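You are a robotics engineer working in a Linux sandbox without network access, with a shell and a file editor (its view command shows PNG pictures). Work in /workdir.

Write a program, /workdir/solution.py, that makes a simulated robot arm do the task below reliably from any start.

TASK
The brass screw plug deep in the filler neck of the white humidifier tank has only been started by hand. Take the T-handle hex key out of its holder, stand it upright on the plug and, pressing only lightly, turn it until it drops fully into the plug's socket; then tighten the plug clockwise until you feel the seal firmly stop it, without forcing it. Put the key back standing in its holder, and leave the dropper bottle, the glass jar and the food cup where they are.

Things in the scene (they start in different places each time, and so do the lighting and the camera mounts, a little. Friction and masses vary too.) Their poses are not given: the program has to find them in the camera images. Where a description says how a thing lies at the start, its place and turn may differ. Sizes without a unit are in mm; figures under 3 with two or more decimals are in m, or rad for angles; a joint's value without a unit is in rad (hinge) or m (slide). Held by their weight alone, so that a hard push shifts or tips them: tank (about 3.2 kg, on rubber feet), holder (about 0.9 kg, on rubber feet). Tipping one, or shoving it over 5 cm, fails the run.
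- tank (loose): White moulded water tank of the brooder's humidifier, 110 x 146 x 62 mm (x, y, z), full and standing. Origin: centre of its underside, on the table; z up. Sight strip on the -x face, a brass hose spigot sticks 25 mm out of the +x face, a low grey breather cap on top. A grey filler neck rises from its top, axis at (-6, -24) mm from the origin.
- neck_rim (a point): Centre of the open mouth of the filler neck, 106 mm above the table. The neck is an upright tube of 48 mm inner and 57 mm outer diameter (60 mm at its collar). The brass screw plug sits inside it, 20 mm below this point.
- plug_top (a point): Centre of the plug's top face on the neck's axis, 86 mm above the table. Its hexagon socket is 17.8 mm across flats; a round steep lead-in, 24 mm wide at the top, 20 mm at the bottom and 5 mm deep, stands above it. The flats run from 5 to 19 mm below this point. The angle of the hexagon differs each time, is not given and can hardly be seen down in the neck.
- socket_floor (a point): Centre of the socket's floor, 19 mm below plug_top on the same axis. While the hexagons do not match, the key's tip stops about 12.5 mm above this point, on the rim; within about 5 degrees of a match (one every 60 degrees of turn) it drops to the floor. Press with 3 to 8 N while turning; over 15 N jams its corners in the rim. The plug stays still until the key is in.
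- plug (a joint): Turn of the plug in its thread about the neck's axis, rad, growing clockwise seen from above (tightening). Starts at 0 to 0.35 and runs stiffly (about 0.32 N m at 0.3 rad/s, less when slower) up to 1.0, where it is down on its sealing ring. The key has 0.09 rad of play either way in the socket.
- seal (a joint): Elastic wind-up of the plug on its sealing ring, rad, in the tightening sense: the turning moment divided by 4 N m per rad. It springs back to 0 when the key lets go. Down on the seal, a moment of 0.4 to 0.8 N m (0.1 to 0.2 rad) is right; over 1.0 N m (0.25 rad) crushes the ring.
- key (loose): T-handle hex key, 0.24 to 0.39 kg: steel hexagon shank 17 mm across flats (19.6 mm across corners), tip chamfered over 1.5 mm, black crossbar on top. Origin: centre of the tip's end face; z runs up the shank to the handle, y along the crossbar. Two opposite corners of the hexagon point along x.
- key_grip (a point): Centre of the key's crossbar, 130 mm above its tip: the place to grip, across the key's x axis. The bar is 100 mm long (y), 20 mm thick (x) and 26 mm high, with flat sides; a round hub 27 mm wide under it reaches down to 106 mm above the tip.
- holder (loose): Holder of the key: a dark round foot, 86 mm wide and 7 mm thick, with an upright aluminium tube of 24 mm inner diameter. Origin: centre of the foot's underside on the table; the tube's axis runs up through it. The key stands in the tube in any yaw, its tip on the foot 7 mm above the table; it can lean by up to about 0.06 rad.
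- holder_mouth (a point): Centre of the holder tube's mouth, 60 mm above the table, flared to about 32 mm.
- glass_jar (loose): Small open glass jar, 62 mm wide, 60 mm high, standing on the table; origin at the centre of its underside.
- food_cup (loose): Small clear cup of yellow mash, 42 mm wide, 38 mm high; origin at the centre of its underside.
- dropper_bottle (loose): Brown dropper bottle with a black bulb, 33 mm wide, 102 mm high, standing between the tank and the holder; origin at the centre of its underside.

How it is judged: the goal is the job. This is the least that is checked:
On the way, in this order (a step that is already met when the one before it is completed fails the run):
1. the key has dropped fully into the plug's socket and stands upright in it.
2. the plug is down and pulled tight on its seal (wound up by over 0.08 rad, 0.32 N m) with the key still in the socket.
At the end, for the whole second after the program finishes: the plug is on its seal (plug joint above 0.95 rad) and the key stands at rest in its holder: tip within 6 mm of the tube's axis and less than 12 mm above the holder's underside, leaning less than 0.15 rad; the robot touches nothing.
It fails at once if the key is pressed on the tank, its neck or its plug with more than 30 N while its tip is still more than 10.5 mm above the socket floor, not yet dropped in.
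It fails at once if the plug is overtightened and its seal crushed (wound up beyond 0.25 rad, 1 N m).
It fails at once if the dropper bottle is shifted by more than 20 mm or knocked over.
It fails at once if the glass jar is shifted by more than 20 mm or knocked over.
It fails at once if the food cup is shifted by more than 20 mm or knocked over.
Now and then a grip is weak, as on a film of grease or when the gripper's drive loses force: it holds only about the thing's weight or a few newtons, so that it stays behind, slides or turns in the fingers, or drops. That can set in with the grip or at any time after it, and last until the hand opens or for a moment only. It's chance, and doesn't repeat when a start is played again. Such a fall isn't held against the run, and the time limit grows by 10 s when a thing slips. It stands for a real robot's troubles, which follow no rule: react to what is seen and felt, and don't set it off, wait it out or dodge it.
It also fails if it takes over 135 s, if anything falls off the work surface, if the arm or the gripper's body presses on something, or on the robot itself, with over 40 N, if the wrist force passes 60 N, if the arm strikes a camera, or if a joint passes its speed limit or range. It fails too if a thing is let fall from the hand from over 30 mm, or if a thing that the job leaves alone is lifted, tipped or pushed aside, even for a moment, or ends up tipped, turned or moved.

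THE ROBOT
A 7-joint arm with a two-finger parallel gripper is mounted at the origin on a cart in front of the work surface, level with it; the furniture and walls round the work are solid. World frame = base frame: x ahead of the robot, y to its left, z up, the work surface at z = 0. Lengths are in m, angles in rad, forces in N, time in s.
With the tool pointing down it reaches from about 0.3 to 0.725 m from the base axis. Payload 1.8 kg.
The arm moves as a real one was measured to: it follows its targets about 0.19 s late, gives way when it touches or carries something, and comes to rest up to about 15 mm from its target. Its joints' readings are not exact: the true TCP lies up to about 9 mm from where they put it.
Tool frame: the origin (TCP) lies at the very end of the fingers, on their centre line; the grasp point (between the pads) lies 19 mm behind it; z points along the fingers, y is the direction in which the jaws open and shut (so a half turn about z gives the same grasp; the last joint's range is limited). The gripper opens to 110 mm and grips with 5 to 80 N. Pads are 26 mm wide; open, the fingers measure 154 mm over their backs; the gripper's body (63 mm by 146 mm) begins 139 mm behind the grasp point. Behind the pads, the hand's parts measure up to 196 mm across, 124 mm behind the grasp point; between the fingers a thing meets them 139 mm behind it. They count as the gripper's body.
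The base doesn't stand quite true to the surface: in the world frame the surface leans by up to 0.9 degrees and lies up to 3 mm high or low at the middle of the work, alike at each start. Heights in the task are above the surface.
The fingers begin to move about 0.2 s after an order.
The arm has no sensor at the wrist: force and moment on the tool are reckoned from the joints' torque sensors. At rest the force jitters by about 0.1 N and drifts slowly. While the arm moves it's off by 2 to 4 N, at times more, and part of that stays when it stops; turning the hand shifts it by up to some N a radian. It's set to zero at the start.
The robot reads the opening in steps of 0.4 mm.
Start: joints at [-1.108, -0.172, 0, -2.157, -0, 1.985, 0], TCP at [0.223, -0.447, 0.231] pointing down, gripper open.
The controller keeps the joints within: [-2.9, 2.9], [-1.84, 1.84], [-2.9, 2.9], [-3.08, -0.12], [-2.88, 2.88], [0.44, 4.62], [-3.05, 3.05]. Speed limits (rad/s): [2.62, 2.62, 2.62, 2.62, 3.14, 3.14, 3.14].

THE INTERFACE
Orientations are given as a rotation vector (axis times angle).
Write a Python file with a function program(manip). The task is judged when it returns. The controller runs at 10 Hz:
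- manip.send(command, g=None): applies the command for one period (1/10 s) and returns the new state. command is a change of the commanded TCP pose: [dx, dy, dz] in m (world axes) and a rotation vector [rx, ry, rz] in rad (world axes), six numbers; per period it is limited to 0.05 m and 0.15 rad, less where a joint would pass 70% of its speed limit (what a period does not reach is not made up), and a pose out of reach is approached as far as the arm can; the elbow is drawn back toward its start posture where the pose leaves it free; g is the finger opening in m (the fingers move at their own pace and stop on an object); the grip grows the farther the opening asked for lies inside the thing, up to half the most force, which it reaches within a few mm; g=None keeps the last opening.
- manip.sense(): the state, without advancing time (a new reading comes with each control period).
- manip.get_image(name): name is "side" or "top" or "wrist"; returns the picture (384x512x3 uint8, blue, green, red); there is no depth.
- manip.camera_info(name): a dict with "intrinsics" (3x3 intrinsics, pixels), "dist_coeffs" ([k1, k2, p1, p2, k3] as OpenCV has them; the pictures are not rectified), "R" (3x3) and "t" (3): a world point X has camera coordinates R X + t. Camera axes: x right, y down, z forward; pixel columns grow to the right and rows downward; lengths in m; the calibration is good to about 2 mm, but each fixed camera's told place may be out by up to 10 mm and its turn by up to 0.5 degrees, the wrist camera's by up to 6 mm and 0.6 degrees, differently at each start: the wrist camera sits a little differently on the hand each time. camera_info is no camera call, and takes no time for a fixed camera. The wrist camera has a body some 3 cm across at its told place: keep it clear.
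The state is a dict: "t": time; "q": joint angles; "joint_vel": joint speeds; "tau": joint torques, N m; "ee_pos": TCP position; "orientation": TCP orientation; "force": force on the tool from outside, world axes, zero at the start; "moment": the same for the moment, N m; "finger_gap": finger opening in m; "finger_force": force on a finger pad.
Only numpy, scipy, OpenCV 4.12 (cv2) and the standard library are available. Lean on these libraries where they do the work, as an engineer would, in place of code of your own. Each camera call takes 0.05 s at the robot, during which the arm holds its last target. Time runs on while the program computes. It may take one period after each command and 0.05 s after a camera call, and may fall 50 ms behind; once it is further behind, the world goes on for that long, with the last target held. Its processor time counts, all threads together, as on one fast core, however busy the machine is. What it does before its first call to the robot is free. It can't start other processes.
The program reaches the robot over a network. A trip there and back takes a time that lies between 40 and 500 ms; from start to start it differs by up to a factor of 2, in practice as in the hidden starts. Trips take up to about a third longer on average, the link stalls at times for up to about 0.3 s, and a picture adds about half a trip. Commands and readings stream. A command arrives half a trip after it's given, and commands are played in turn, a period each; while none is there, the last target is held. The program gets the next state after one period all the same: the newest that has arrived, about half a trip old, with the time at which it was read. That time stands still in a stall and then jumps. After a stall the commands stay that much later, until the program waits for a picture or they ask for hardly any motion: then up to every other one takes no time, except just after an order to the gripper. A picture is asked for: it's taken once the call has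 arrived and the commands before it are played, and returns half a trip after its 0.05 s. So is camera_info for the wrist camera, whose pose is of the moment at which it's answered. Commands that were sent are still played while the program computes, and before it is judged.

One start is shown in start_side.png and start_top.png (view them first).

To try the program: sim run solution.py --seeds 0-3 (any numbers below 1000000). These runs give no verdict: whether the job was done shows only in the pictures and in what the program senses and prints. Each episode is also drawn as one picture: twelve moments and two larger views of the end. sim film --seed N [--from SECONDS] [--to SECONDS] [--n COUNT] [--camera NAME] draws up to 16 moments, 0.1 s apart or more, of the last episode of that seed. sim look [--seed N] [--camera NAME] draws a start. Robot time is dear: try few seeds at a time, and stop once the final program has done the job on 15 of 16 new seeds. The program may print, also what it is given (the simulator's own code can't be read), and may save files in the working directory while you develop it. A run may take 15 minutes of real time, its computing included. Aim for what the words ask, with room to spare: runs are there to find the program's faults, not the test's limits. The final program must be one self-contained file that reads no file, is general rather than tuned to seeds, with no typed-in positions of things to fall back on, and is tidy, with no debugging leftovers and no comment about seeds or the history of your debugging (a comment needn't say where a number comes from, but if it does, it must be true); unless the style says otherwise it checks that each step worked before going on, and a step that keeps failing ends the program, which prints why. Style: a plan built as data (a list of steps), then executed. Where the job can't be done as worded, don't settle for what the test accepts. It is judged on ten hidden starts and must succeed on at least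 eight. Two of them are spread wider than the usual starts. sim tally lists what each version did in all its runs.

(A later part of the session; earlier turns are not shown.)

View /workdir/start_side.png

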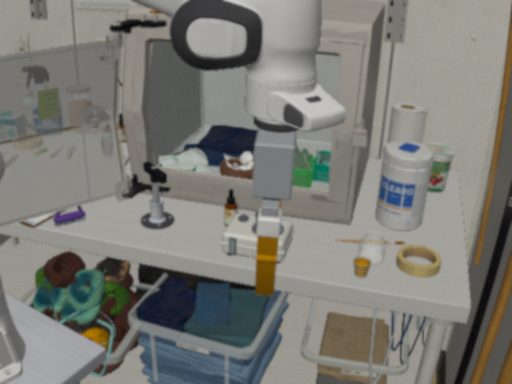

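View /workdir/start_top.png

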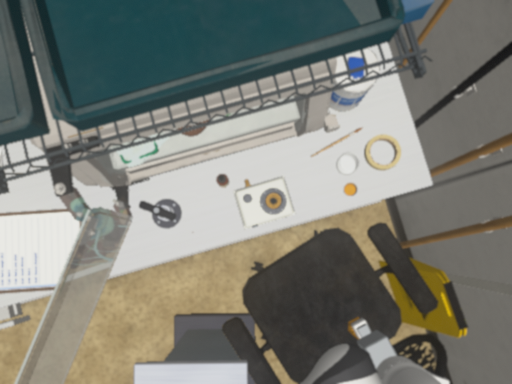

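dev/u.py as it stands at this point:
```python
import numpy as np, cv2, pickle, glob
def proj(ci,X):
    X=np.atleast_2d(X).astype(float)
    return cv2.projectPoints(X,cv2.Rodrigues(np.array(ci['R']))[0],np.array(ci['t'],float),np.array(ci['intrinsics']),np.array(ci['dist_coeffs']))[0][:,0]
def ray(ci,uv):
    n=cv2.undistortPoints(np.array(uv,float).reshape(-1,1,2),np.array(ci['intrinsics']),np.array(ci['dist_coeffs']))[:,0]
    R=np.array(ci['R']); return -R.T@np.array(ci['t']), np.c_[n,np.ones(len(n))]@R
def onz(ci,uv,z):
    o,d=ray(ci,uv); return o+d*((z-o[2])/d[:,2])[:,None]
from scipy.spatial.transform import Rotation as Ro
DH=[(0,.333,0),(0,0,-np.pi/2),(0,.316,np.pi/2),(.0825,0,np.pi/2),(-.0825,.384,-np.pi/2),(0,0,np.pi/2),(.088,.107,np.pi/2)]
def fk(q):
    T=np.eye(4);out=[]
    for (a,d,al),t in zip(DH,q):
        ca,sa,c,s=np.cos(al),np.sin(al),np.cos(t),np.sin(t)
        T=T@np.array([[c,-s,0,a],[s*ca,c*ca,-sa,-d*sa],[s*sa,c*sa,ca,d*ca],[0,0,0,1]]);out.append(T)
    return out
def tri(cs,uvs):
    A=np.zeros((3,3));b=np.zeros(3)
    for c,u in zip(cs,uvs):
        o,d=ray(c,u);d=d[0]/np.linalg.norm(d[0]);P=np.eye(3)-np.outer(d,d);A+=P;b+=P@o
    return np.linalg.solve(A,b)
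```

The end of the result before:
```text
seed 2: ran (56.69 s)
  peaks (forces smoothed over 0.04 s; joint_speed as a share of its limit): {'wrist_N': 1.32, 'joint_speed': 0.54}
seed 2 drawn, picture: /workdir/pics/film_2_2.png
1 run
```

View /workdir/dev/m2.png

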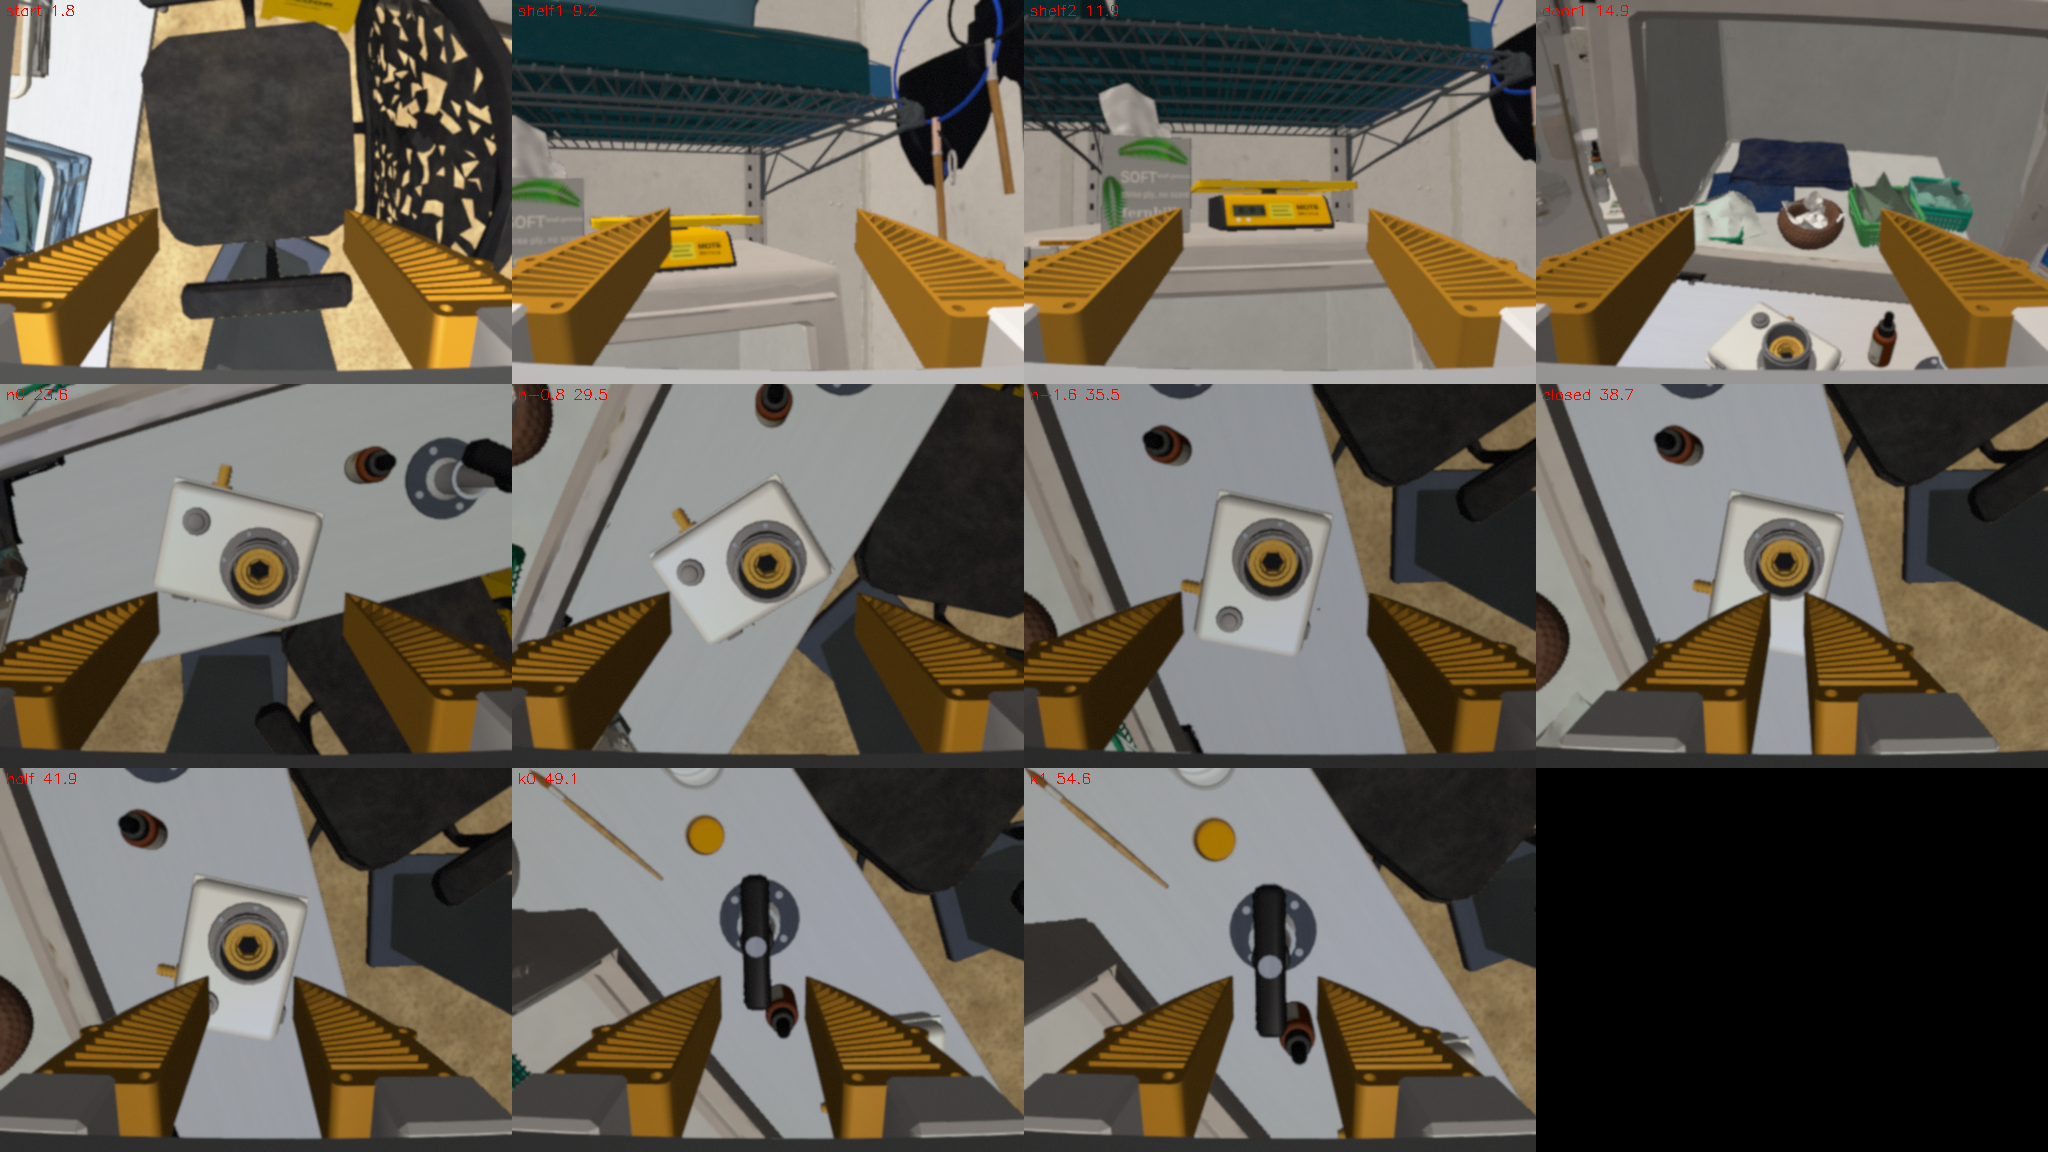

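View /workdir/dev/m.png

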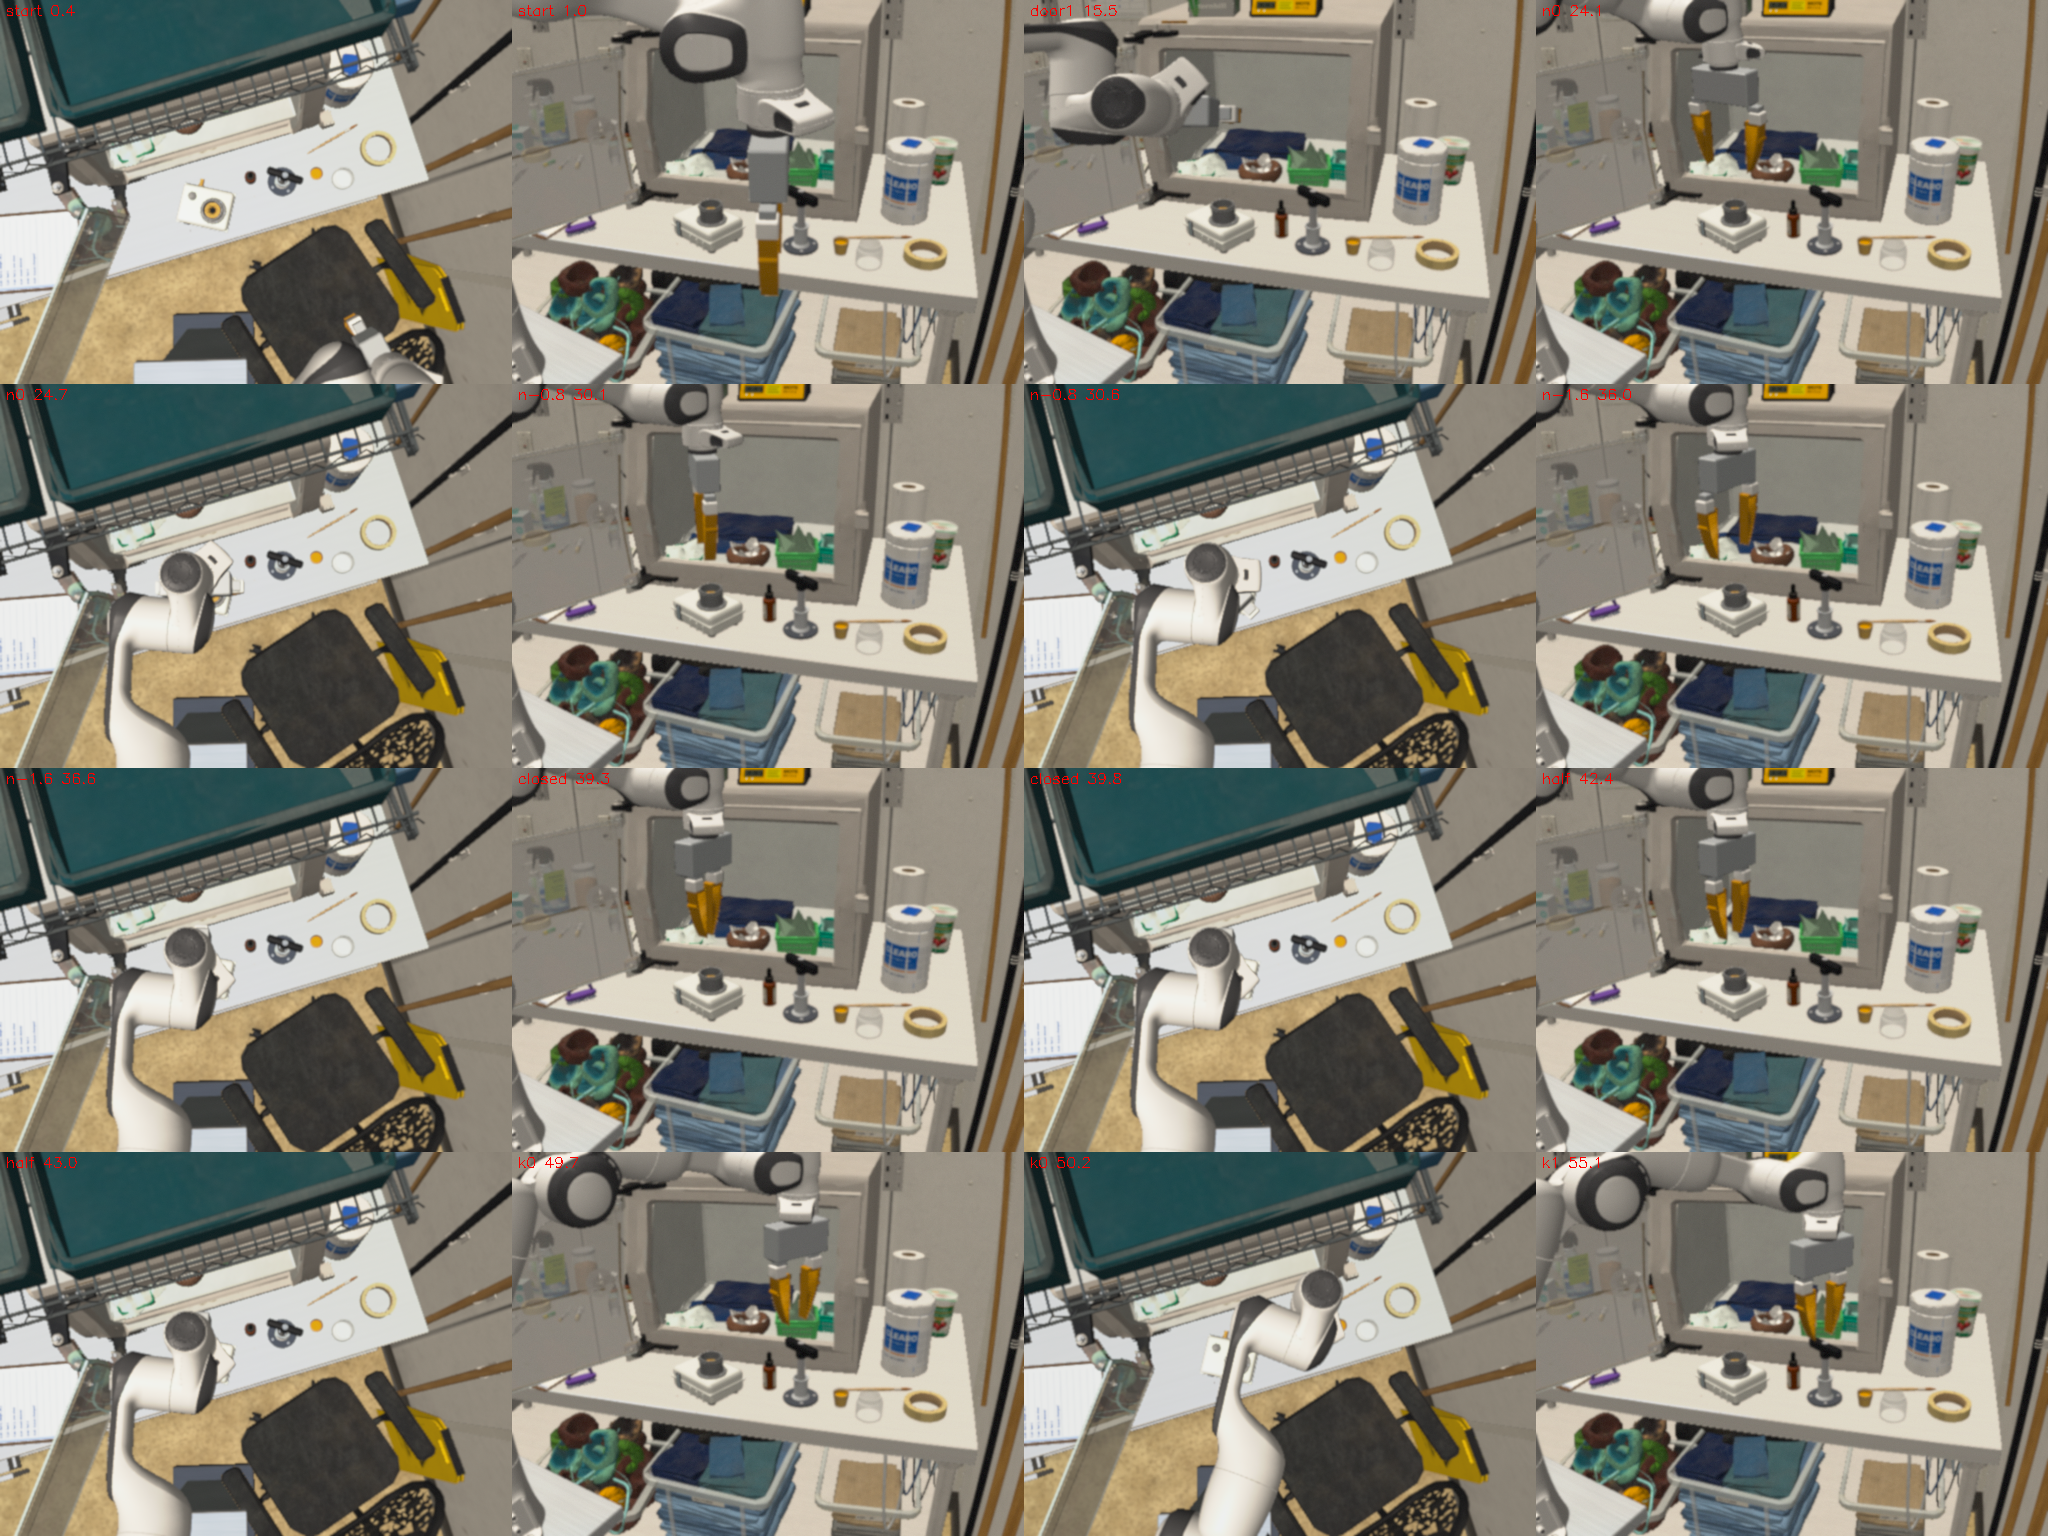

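```bash
cd /workdir; python3 -c "import matplotlib; print(matplotlib.__version__)"; cat > dev/a1.py <<'E'
import sys; sys.path.insert(0,'/workdir/dev')
from u import *
np.set_printoptions(precision=4,suppress=True,linewidth=200)
log,ims=pickle.load(open('/workdir/dev/p1.pkl','rb'))
D={(t,n):(im,ci,s) for t,n,im,ci,s in ims}
for t,n,im,ci,s in ims:
    if n=='wrist':
        R=Ro.from_rotvec(s['orientation']).as_matrix(); print(t,R.T@(-np.array(ci['R']).T@ci['t']-s['ee_pos']),Ro.from_matrix(R.T@np.array(ci['R']).T).as_rotvec(),s['ee_pos'],s['finger_gap'])
cs=[D['shelf1','wrist'][1],D['shelf2','wrist'][1]]
print('shelf corner',tri(cs,[(912-512,118),(1515-1024,72)]))
def crop(k,x,y,h,f=6): return cv2.resize(D[k][0][y-h:y+h,x-h:x+h],(660,660),interpolation=cv2.INTER_CUBIC)
cv2.imwrite('/workdir/dev/m.png',np.vstack([np.hstack([crop(('n0','wrist'),258,185,55),crop(('closed','wrist'),250,200,66),crop(('k1','wrist'),246,195,90)]),np.hstack([crop(('n0','wrist'),445,95,66),crop(('k1','side'),285,200,60),crop(('n0','side'),100,100,100)])]))
for l in log[150::2]:
    e=(Ro.from_rotvec(l['orientation'])*Ro.from_rotvec(l['cR']).inv()).as_rotvec()
    print('%.2f'%l['t'],l['cp'],((l['ee_pos']-l['cp'])*1e3).round(1),(e*1e3).round(0),l['force'].round(1),l['moment'].round(2),round(l['tau'][6],2),l['finger_gap'])
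E
python3 dev/a1.py
```

View /workdir/dev/m.png

```text
start [ 0.0659  0.0039 -0.2206] [-0.1595 -0.1589  1.5653] [ 0.223  -0.447   0.2304] 0.11032
shelf1 [ 0.0658  0.0039 -0.2206] [-0.1594 -0.1589  1.5653] [ 0.4856 -0.2203  0.5933] 0.11032
shelf2 [ 0.0658  0.0039 -0.2206] [-0.1594 -0.159   1.5653] [ 0.4828 -0.1512  0.5319] 0.11032
door1 [ 0.0659  0.0039 -0.2207] [-0.1593 -0.1588  1.5652] [ 0.4707 -0.1265  0.3574] 0.11032
n0 [ 0.0658  0.0039 -0.2206] [-0.1595 -0.159   1.5652] [ 0.5727 -0.0825  0.2021] 0.11032
n-0.8 [ 0.0658  0.0039 -0.2206] [-0.1595 -0.1589  1.5653] [ 0.5739 -0.0821  0.1999] 0.11032
n-1.6 [ 0.0658  0.0039 -0.2206] [-0.1595 -0.1589  1.5653] [ 0.574  -0.0809  0.1997] 0.11032
closed [ 0.0658  0.0039 -0.2206] [-0.1594 -0.1589  1.5653] [ 0.574  -0.0809  0.1997] 0.020094
half [ 0.0659  0.0039 -0.2206] [-0.1594 -0.1589  1.5653] [ 0.574  -0.0809  0.1997] 0.050038
k0 [ 0.0658  0.0039 -0.2206] [-0.1594 -0.1589  1.5653] [ 0.6559 -0.2673  0.1996] 0.050038
k1 [ 0.0658  0.0039 -0.2206] [-0.1595 -0.1589  1.5653] [ 0.6562 -0.2723  0.1638] 0.050038
shelf corner [ 0.769  -0.4568  0.7235]
19.48 [ 0.574 -0.078  0.2  ] [-19.5 -57.5  81.9] [-8. 11. 15.] [ 0.2  1.1 -0.7] [ 0.04 -0.    0.02] 0.33 0.11032
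19.69 [ 0.574 -0.078  0.2  ] [ -0.8 -39.1  54. ] [-8. 15. 15.] [-0.3  0.1 -0.3] [ 0.03 -0.08 -0.04] 0.24 0.11032
19.88 [ 0.574 -0.078  0.2  ] [  9.7 -27.5  35.6] [-8. 19. 16.] [ 0.1  0.9 -0.7] [ 0.07 -0.08 -0.01] 0.29 0.11032
20.08 [ 0.574 -0.078  0.2  ] [ 13.  -23.2  29.3] [-8. 20. 16.] [ 0.1  1.  -1.5] [ 0.1  -0.07 -0.02] 0.31 0.11032
20.28 [ 0.574 -0.078  0.2  ] [ 13.7 -23.3  30. ] [-9. 18. 16.] [-0.6  0.7 -1.5] [ 0.08 -0.04 -0.04] 0.27 0.11032
20.49 [ 0.5693 -0.07    0.1896] [ 18.6 -31.5  40.6] [-12.  24.  21.] [-0.3  0.9 -1.5] [ 0.09 -0.04 -0.03] 0.26 0.11032
20.67 [ 0.5616 -0.057   0.1729] [ 26.2 -44.8  57.3] [-18.  35.  29.] [-0.3  0.7 -1.5] [ 0.1  -0.04 -0.02] 0.23 0.11032
20.88 [ 0.5603 -0.0547  0.17  ] [ 27.8 -46.7  60.1] [-19.  36.  30.] [-0.3  0.5 -1.3] [ 0.08 -0.02 -0.03] 0.34 0.11032
21.07 [ 0.5603 -0.0547  0.17  ] [ 29.8 -41.   51.5] [-21.  29.  25.] [0.6 1.7 0. ] [-0.03 -0.06 -0.01] 0.33 0.11032
21.27 [ 0.5603 -0.0547  0.17  ] [ 26.  -30.3  32.6] [-21.  29.  21.] [-0.3  1.3 -0.6] [ 0.04 -0.01 -0.02] 0.26 0.11032
21.48 [ 0.5603 -0.0547  0.17  ] [ 21.9 -26.4  26.9] [-21.  29.  20.] [ 0.3  1.  -0.5] [0.05 0.02 0.04] 0.37 0.11032
21.68 [ 0.5564 -0.0528  0.1709] [ 25.3 -30.3  29. ] [-30.  29.  19.] [ 0.3  0.7 -0. ] [0.01 0.03 0.03] 0.26 0.11032
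21.89 [ 0.5525 -0.0508  0.1718] [ 28.9 -32.7  28.7] [-38.  33.  20.] [ 0.7  0.7 -0.2] [0.05 0.01 0.03] 0.27 0.11032
22.07 [ 0.5525 -0.0508  0.1718] [ 28.6 -32.5  28.4] [-38.  34.  20.] [ 0.8  0.2 -0.4] [0.07 0.02 0.05] 0.34 0.11032
22.27 [ 0.5525 -0.0508  0.1718] [ 26.  -32.4  28.2] [-38.  31.  18.] [1.  0.7 0.4] [-0.02  0.03  0.06] 0.21 0.11032
22.49 [ 0.5525 -0.0508  0.1718] [ 21.3 -31.8  30.2] [-37.  28.  16.] [ 0.1 -0.5 -0.2] [0.09 0.05 0.03] 0.2 0.11032
23.55 [ 0.5525 -0.0508  0.1718] [ 20.2 -31.6  30.3] [-37.  27.  15.] [ 0.1 -0.5 -0.3] [0.08 0.02 0.01] 0.22 0.11032
24.71 [ 0.5525 -0.0508  0.1718] [ 20.2 -31.6  30.3] [-37.  27.  15.] [-0.  -0.6  0. ] [0.07 0.03 0.02] 0.18 0.11032
24.92 [ 0.5531 -0.0516  0.1727] [ 19.5 -30.8  29.4] [-37.  26.  38.] [ 0.2 -0.6 -0.2] [0.08 0.04 0.02] 0.18 0.11032
25.13 [ 0.555  -0.054   0.1751] [ 17.6 -28.5  27. ] [-35.  25. 106.] [ 0.3 -0.6  0. ] [0.07 0.03 0.03] 0.25 0.11032
25.31 [ 0.5579 -0.0576  0.1789] [ 14.7 -25.2  23.2] [-32.  22. 203.] [ 0.3 -0.2 -0.9] [0.11 0.02 0.03] 0.44 0.11032
25.52 [ 0.5614 -0.0621  0.1835] [ 11.  -22.1  18.7] [-28.  18. 279.] [-0.2  0.   0.6] [ 0.01  0.03 -0.  ] 0.37 0.11032
25.71 [ 0.5651 -0.0668  0.1884] [  9.2 -19.5  16.1] [-26.  10. 334.] [-0.3  0.2 -0.7] [ 0.1   0.02 -0.01] 0.35 0.11032
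25.92 [ 0.5686 -0.0712  0.193 ] [ 10.7 -18.7  18.1] [-26.  -6. 341.] [ 1.2 -0.  -0.4] [0.08 0.06 0.07] 0.51 0.11032
26.12 [ 0.5715 -0.0748  0.1967] [ 10.3 -18.9  21.1] [-24.  -8. 314.] [ 0.6 -0.6 -0.6] [0.14 0.06 0.08] 0.39 0.11032
26.32 [ 0.5734 -0.0772  0.1992] [ 11.9 -20.9  23.5] [-20.  -4. 246.] [-1.2 -0.2 -1.3] [ 0.16 -0.1  -0.04] 0.26 0.11032
26.50 [ 0.574 -0.078  0.2  ] [ 14.3 -23.5  25.7] [-19.   0. 169.] [-0.5 -0.2 -1.1] [ 0.11 -0.09 -0.01] 0.25 0.11032
26.73 [ 0.574 -0.078  0.2  ] [ 17.5 -26.9  28.7] [-19.   6.  74.] [-1.  -1.7 -0.7] [ 0.13 -0.11  0.04] 0.33 0.11032
26.92 [ 0.574 -0.078  0.2  ] [ 19.2 -28.4  30.2] [-19.   8.  33.] [-0.9 -1.1  0.5] [ 0.06 -0.07  0.02] 0.28 0.11032
27.13 [ 0.574 -0.078  0.2  ] [ 19.9 -28.6  30.3] [-18.  10.  21.] [-0.9 -1.2  0. ] [ 0.1  -0.09  0.03] 0.35 0.11032
27.32 [ 0.574 -0.078  0.2  ] [ 19.9 -28.6  30.3] [-18.  10.  19.] [-0.9 -1.1  0.1] [ 0.09 -0.1   0.02] 0.33 0.11032
27.52 [ 0.5671 -0.0681  0.1895] [ 26.7 -38.5  40.8] [-25.  13.  26.] [-0.9 -1.2  0. ] [ 0.09 -0.08  0.03] 0.34 0.11032
27.73 [ 0.556  -0.0521  0.1726] [ 37.8 -54.5  57.7] [-35.  19.  37.] [-1.1 -1.3  0.2] [ 0.09 -0.08  0.03] 0.33 0.11032
27.92 [ 0.5541 -0.0494  0.1697] [ 38.5 -55.3  58.6] [-36.  23.  34.] [-0.2 -1.9  1.1] [ 0.02 -0.15  0.06] 0.42 0.11032
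28.12 [ 0.5541 -0.0494  0.1697] [ 29.3 -43.6  41.3] [-31.  44.  26.] [ 1.1 -0.2 -0. ] [ 0.04 -0.05  0.07] 0.39 0.11032
28.32 [ 0.5541 -0.0494  0.1697] [ 22.5 -33.8  27.8] [-28.  51.  23.] [ 0.  -0.3 -0.8] [ 0.13 -0.08  0.06] 0.39 0.11032
28.52 [ 0.5541 -0.0494  0.1697] [ 20.3 -32.9  28.4] [-28.  49.  22.] [ 0.5 -1.3 -0. ] [ 0.04 -0.08  0.1 ] 0.42 0.11032
29.50 [ 0.5541 -0.0494  0.1697] [ 19.7 -32.8  30.2] [-28.  47.  22.] [ 1.2 -1.   0.2] [ 0.06 -0.05  0.12] 0.43 0.11032
30.63 [ 0.5541 -0.0494  0.1697] [ 19.8 -32.7  30.2] [-28.  47.  22.] [ 0.8 -1.1  0.1] [ 0.07 -0.06  0.12] 0.44 0.11032
30.63 [ 0.5547 -0.0502  0.1706] [ 19.2 -31.9  29.3] [-27.  46.  45.] [ 0.8 -1.1  0.1] [ 0.07 -0.06  0.12] 0.44 0.11032
31.04 [ 0.5565 -0.0527  0.1733] [ 17.4 -29.4  26.6] [-24.  46. 113.] [ 0.9 -1.1  0.1] [ 0.07 -0.06  0.11] 0.47 0.11032
31.23 [ 0.5591 -0.0565  0.1773] [ 14.8 -25.6  22.6] [-20.  45. 213.] [ 1.  -1.1  0. ] [ 0.07 -0.06  0.11] 0.49 0.11032
31.44 [ 0.5623 -0.0612  0.1822] [ 11.6 -20.9  17.8] [-15.  44. 309.] [ 1.4 -0.5 -0.1] [ 0.06 -0.06  0.09] 0.48 0.11032
31.64 [ 0.5658 -0.0662  0.1875] [  8.6 -16.7  13.5] [-11.  41. 374.] [ 0.6  0.3 -0.6] [ 0.06 -0.09  0.02] 0.38 0.11032
31.85 [ 0.569  -0.0708  0.1924] [  9.1 -16.3  13.2] [-12.  30. 391.] [ 0.1  0.9 -1.1] [ 0.03 -0.15 -0.06] 0.3 0.11032
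32.03 [ 0.5717 -0.0747  0.1965] [ 10.8 -17.6  15.3] [-14.  18. 379.] [-1.   0.2 -0.9] [ 0.05 -0.21 -0.03] 0.31 0.11032
32.25 [ 0.5734 -0.0771  0.1991] [ 11.  -20.5  20.3] [-15.  15. 303.] [-0.4  0.  -0.7] [ 0.04 -0.12 -0.02] 0.3 0.11032
32.44 [ 0.574 -0.078  0.2  ] [ 12.9 -24.   24.3] [-14.  16. 209.] [-1.6 -0.7 -0.2] [ 0.05 -0.17  0.05] 0.32 0.11032
32.65 [ 0.574 -0.078  0.2  ] [ 15.8 -27.6  27.5] [-14.  18. 108.] [-1.3 -1.1 -0.4] [ 0.04 -0.18  0.07] 0.39 0.11032
32.84 [ 0.574 -0.078  0.2  ] [ 17.7 -29.5  29.4] [-15.  19.  50.] [-0.9 -0.2 -0.3] [ 0.01 -0.18  0.03] 0.3 0.11032
33.04 [ 0.574 -0.078  0.2  ] [ 18.7 -29.9  30.1] [-15.  20.  28.] [-0.8 -0.5  0.2] [ 0.02 -0.13  0.06] 0.33 0.11032
33.24 [ 0.574 -0.078  0.2  ] [ 18.8 -30.   30.1] [-15.  20.  24.] [-1.  -0.6  0.1] [ 0.04 -0.14  0.06] 0.39 0.11032
33.43 [ 0.5675 -0.0676  0.1896] [ 25.2 -40.4  40.5] [-20.  27.  32.] [-1.  -0.6 -0. ] [ 0.04 -0.15  0.05] 0.38 0.11032
33.64 [ 0.557  -0.0509  0.1728] [ 35.7 -57.5  57.3] [-28.  39.  45.] [-1.  -0.5  0. ] [ 0.04 -0.14  0.06] 0.33 0.11032
33.83 [ 0.5552 -0.048   0.1699] [ 37.4 -60.2  59.9] [-29.  41.  45.] [-0.8 -0.7  0.5] [ 0.01 -0.17  0.07] 0.36 0.11032
34.04 [ 0.5552 -0.048   0.1699] [ 31.6 -51.1  49. ] [-17.  54.  33.] [ 0.9 -1.7 -0. ] [ 0.01 -0.16  0.11] 0.49 0.11032
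34.24 [ 0.5552 -0.048   0.1699] [ 24.3 -36.9  30.5] [-8. 59. 25.] [-0.2 -1.4 -1.1] [ 0.12 -0.17  0.13] 0.43 0.11032
34.43 [ 0.5552 -0.048   0.1699] [ 19.8 -33.   26.8] [-7. 59. 23.] [ 0.8 -1.2 -0.7] [-0.03 -0.13  0.08] 0.39 0.11032
35.48 [ 0.5552 -0.048   0.1699] [ 18.8 -32.9  29.8] [-7. 54. 22.] [-0.  -1.3 -1.1] [ 0.01 -0.23  0.1 ] 0.43 0.11032
36.62 [ 0.5552 -0.048   0.1699] [ 18.8 -32.9  29.7] [-7. 54. 22.] [-0.2 -1.2 -1.2] [-0.   -0.23  0.09] 0.39 0.11032
36.81 [ 0.5552 -0.048   0.1699] [ 18.8 -32.9  29.7] [-7. 54. 22.] [-0.1 -1.2 -1. ] [ 0.01 -0.23  0.1 ] 0.43 0.11032
37.02 [ 0.5552 -0.048   0.1699] [ 18.8 -32.9  29.8] [-7. 54. 22.] [-0.  -1.2 -1.2] [ 0.01 -0.22  0.1 ] 0.44 0.11032
37.23 [ 0.5552 -0.048   0.1699] [ 18.8 -32.9  29.8] [-7. 54. 22.] [-0.  -1.3 -1.1] [ 0.   -0.23  0.09] 0.44 0.08155799999999999
37.42 [ 0.5552 -0.048   0.1699] [ 18.8 -32.9  29.8] [-7. 54. 22.] [-0.  -1.2 -1.2] [-0.   -0.23  0.1 ] 0.45 0.022458
37.59 [ 0.5552 -0.048   0.1699] [ 18.8 -32.9  29.8] [-7. 54. 22.] [-0.1 -1.3 -1.2] [ 0.01 -0.23  0.1 ] 0.41 0.020094
37.83 [ 0.5552 -0.048   0.1699] [ 18.8 -32.9  29.8] [-7. 54. 22.] [ 0.1 -1.2 -1.1] [-0.   -0.23  0.09] 0.41 0.020094
39.27 [ 0.5552 -0.048   0.1699] [ 18.8 -32.8  29.8] [-7. 54. 22.] [-0.1 -1.4 -1.1] [ 0.   -0.22  0.09] 0.38 0.020094
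39.92 [ 0.5552 -0.048   0.1699] [ 18.8 -32.9  29.8] [-7. 54. 22.] [-0.  -1.3 -1.4] [ 0.01 -0.22  0.09] 0.47 0.020094
40.09 [ 0.5552 -0.048   0.1699] [ 18.8 -32.8  29.7] [-7. 54. 22.] [-0.  -1.3 -1.3] [-0.   -0.23  0.09] 0.4 0.020094
40.32 [ 0.5552 -0.048   0.1699] [ 18.8 -32.9  29.8] [-7. 54. 22.] [-0.  -1.4 -1.2] [ 0.01 -0.23  0.1 ] 0.39 0.020094
40.50 [ 0.5552 -0.048   0.1699] [ 18.7 -32.8  29.7] [-7. 54. 22.] [-0.  -1.3 -1.2] [ 0.01 -0.23  0.11] 0.42 0.048462
40.72 [ 0.5552 -0.048   0.1699] [ 18.8 -32.8  29.8] [-7. 54. 22.] [-0.  -1.4 -1. ] [ 0.01 -0.23  0.1 ] 0.39 0.050038
40.92 [ 0.5552 -0.048   0.1699] [ 18.8 -32.9  29.8] [-7. 54. 22.] [-0.  -1.1 -1.3] [ 0.   -0.23  0.1 ] 0.43 0.050038
41.88 [ 0.5552 -0.048   0.1699] [ 18.8 -32.9  29.8] [-7. 54. 22.] [ 0.1 -1.3 -1. ] [ 0.01 -0.22  0.1 ] 0.43 0.050038
43.00 [ 0.5552 -0.048   0.1699] [ 18.8 -32.9  29.8] [-7. 54. 22.] [-0.2 -1.5 -1.1] [-0.   -0.22  0.1 ] 0.38 0.050038
43.20 [ 0.5577 -0.0535  0.1707] [ 16.3 -27.4  29. ] [-7. 53. 29.] [-0.2 -1.4 -1.2] [ 0.01 -0.23  0.1 ] 0.37 0.050038
43.37 [ 0.5649 -0.0694  0.1728] [  9.1 -11.5  26.9] [-5. 52. 52.] [-0.2 -1.3 -1.2] [ 0.01 -0.23  0.1 ] 0.43 0.050038
43.58 [ 0.5762 -0.0942  0.1761] [-2.1 12.7 23.6] [-3. 49. 83.] [ 0.2 -0.5 -0.9] [ 0.04 -0.21  0.06] 0.39 0.050038
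43.77 [ 0.5904 -0.1254  0.1803] [-15.9  36.2  20.9] [ -1.  43. 112.] [-0.1  0.2  0.2] [ 0.07 -0.02  0.03] 0.35 0.050038
43.99 [ 0.6061 -0.16    0.185 ] [-21.1  45.8  22.9] [ -5.  21. 122.] [-0.7 -0.1 -1.2] [ 0.01 -0.16  0.04] 0.15 0.050038
44.19 [ 0.6218 -0.1946  0.1896] [-24.6  55.5  20. ] [ -8.  10. 135.] [ 0.2 -2.2 -0.3] [-0.17 -0.16  0.07] 0.03 0.050038
44.39 [ 0.636  -0.2258  0.1938] [-31.6  73.7  16.3] [ -6.  12. 160.] [-1.5  0.7 -0.7] [ 0.13 -0.12  0.07] 0.33 0.050038
44.59 [ 0.6473 -0.2506  0.1971] [-30.3  66.9  19.7] [ -6.  11. 149.] [-0.4  0.4  0.1] [-0.01 -0.1   0.  ] 0.17 0.050038
44.79 [ 0.6545 -0.2665  0.1993] [-23.7  45.8  22.6] [ -5.  14. 120.] [-0.8 -0.6  0.6] [-0.04 -0.08  0.06] 0.22 0.050038
44.99 [ 0.657 -0.272  0.2  ] [-12.5  19.8  25.2] [-4. 20. 88.] [-1.3 -1.7  0.2] [ 0.   -0.14  0.14] 0.51 0.050038
45.20 [ 0.657 -0.272  0.2  ] [-0.2 -5.7 28.3] [-3. 26. 53.] [-0.3 -1.  -0.1] [-0.06 -0.16  0.06] 0.42 0.050038
45.39 [ 0.657 -0.272  0.2  ] [  7.9 -22.2  30. ] [-4. 32. 31.] [-0.6 -0.5 -0.6] [-0.11 -0.22  0.04] 0.36 0.050038
45.49 [ 0.657 -0.272  0.2  ] [ 11.1 -27.6  30.1] [-5. 33. 24.] [-0.9 -1.2 -0.6] [-0.09 -0.24  0.09] 0.41 0.050038
45.78 [ 0.657 -0.272  0.2  ] [ 16.8 -31.3  29.5] [-8. 33. 20.] [-0.4 -1.7 -0.5] [ 0.01 -0.19  0.11] 0.44 0.050038
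46.00 [ 0.6512 -0.2612  0.1898] [ 24.  -40.8  40.9] [-9. 42. 26.] [-0.5 -1.5 -0.5] [ 0.02 -0.19  0.13] 0.45 0.050038
46.19 [ 0.6418 -0.2437  0.1733] [ 33.7 -57.7  57.9] [-10.  59.  37.] [-0.4 -1.7 -0.8] [ 0.01 -0.18  0.14] 0.38 0.050038
46.40 [ 0.6402 -0.2407  0.1705] [ 35.6 -59.8  60.5] [-8. 61. 38.] [-0.5 -1.5 -0. ] [-0.01 -0.16  0.11] 0.45 0.050038
46.59 [ 0.6402 -0.2407  0.1705] [ 37.2 -55.9  50.2] [-3. 54. 30.] [-1.  -1.8 -0.8] [-0.11 -0.29  0.14] 0.46 0.050038
46.78 [ 0.6402 -0.2407  0.1705] [ 34.2 -44.6  32.7] [ 5. 42. 21.] [-0.4 -1.4 -0.6] [-0.02 -0.1   0.1 ] 0.39 0.050038
46.99 [ 0.6402 -0.2407  0.1705] [ 24.4 -33.2  27.7] [13. 44. 19.] [-0.1 -1.9 -0.2] [ 0.06 -0.03  0.15] 0.43 0.050038
47.19 [ 0.6378 -0.2406  0.1708] [ 22.5 -31.   29.6] [25. 50. 18.] [-0.8 -2.2 -0.8] [-0.02 -0.15  0.17] 0.47 0.050038
47.39 [ 0.6354 -0.2405  0.1711] [ 24.  -30.7  29. ] [36. 57. 17.] [-0.4 -2.3 -0.4] [-0.02 -0.12  0.17] 0.46 0.050038
47.59 [ 0.6354 -0.2405  0.1711] [ 24.  -30.   28.1] [36. 57. 17.] [-0.6 -2.5 -0.2] [-0.01 -0.11  0.17] 0.51 0.050038
47.79 [ 0.6354 -0.2405  0.1711] [ 25.5 -30.   27.5] [33. 46. 15.] [-0.7 -2.1 -0.3] [-0.02 -0.13  0.16] 0.46 0.050038
47.98 [ 0.6354 -0.2405  0.1711] [ 22.9 -28.6  28.3] [29. 40. 15.] [ 0.1 -1.3 -0.3] [-0.04 -0.03  0.08] 0.4 0.050038
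49.10 [ 0.6354 -0.2405  0.1711] [ 20.5 -26.9  28.5] [27. 41. 16.] [ 0.5 -1.7 -0.1] [-0.02 -0.03  0.1 ] 0.44 0.050038
50.18 [ 0.6354 -0.2405  0.1711] [ 20.6 -26.8  28.5] [27. 41. 16.] [ 0.5 -1.7 -0.1] [-0.02 -0.03  0.09] 0.44 0.050038
50.41 [ 0.6462 -0.2562  0.168 ] [  9.8 -11.   31.6] [20. 18.  6.] [ 0.5 -1.6 -0.1] [-0.02 -0.03  0.09] 0.4 0.050038
50.61 [ 0.657 -0.272  0.165] [-1.1  4.7 34.6] [13. -4. -3.] [ 0.6 -1.7 -0. ] [-0.01 -0.03  0.1 ] 0.29 0.050038
50.82 [ 0.657 -0.272  0.165] [ 1.3  0.2 36.1] [ 9. -4. -4.] [-0.8 -0.1 -0.7] [ 0.01 -0.05  0.05] -0.2 0.050038
51.01 [ 0.657 -0.272  0.165] [  8.7 -13.7  36.7] [12. 14. -6.] [-1.5 -0.4  1.2] [-0.1  -0.12  0.05] -0.25 0.050038
51.21 [ 0.657 -0.272  0.165] [ 16.7 -24.2  29.1] [13. 20. -7.] [-0.9 -0.4 -0.8] [-0.17 -0.21  0.04] -0.28 0.050038
51.41 [ 0.657 -0.272  0.165] [ 19.6 -25.2  27.7] [14. 21. -6.] [-0.7 -0.  -1.2] [-0.11 -0.22  0.04] -0.23 0.050038
51.61 [ 0.6502 -0.2633  0.1554] [ 26.9 -34.   40. ] [18. 27. -8.] [-0.2 -0.5 -0.6] [-0.1  -0.15  0.03] -0.23 0.050038
51.80 [ 0.6393 -0.2492  0.14  ] [ 38.  -48.1  56.1] [ 25.  39. -12.] [-0.6 -0.7 -0.7] [-0.08 -0.16  0.07] -0.23 0.050038
52.00 [ 0.6374 -0.2468  0.1373] [ 38.8 -48.5  55.2] [ 29.  44. -10.] [-0.2 -0.9  1.2] [-0.06 -0.07  0.07] -0.04 0.050038
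52.20 [ 0.6374 -0.2468  0.1373] [ 36.6 -41.4  37.2] [28. 36. -3.] [ 0.1 -0.8  0.3] [-0.1  -0.11  0.04] 0.2 0.050038
52.40 [ 0.6374 -0.2468  0.1373] [ 27.8 -30.5  26.5] [29. 39.  7.] [-0.4 -0.9 -1.1] [ 0.02 -0.1   0.1 ] 0.3 0.050038
52.61 [ 0.6374 -0.2468  0.1373] [ 22.3 -27.1  28.5] [29. 39.  9.] [-0.2 -1.2 -0.8] [-0.05 -0.12  0.09] 0.28 0.050038
52.79 [ 0.6366 -0.246   0.1364] [ 21.8 -27.4  30.7] [36. 48. 16.] [-0.3 -1.7 -0.6] [-0.04 -0.16  0.13] 0.27 0.050038
53.02 [ 0.6357 -0.2452  0.1354] [ 22.3 -28.1  30.7] [44. 57. 24.] [-0.5 -1.7 -0.5] [-0.03 -0.16  0.14] 0.37 0.050038
53.21 [ 0.6357 -0.2452  0.1354] [ 23.3 -28.8  29.9] [41. 52. 23.] [-0.6 -1.6 -0.6] [-0.05 -0.18  0.13] 0.51 0.050038
53.41 [ 0.6357 -0.2452  0.1354] [ 23.2 -28.9  27.9] [33. 40. 16.] [-0.8 -0.7 -1. ] [-0.06 -0.15  0.08] 0.37 0.050038
53.61 [ 0.6357 -0.2452  0.1354] [ 21.3 -27.3  28.3] [32. 40. 15.] [-1.  -0.6 -1.8] [-0.06 -0.18  0.08] 0.36 0.050038
54.57 [ 0.6357 -0.2452  0.1354] [ 20.5 -27.1  28.4] [31. 39. 14.] [-0.6 -1.  -0.9] [-0.06 -0.15  0.08] 0.36 0.050038
Traceback (most recent call last):
  File "<string>", line 1, in <module>
    import matplotlib; print(matplotlib.__version__)
    ^^^^^^^^^^^^^^^^^
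ModuleNotFoundError: No module named 'matplotlib'
```

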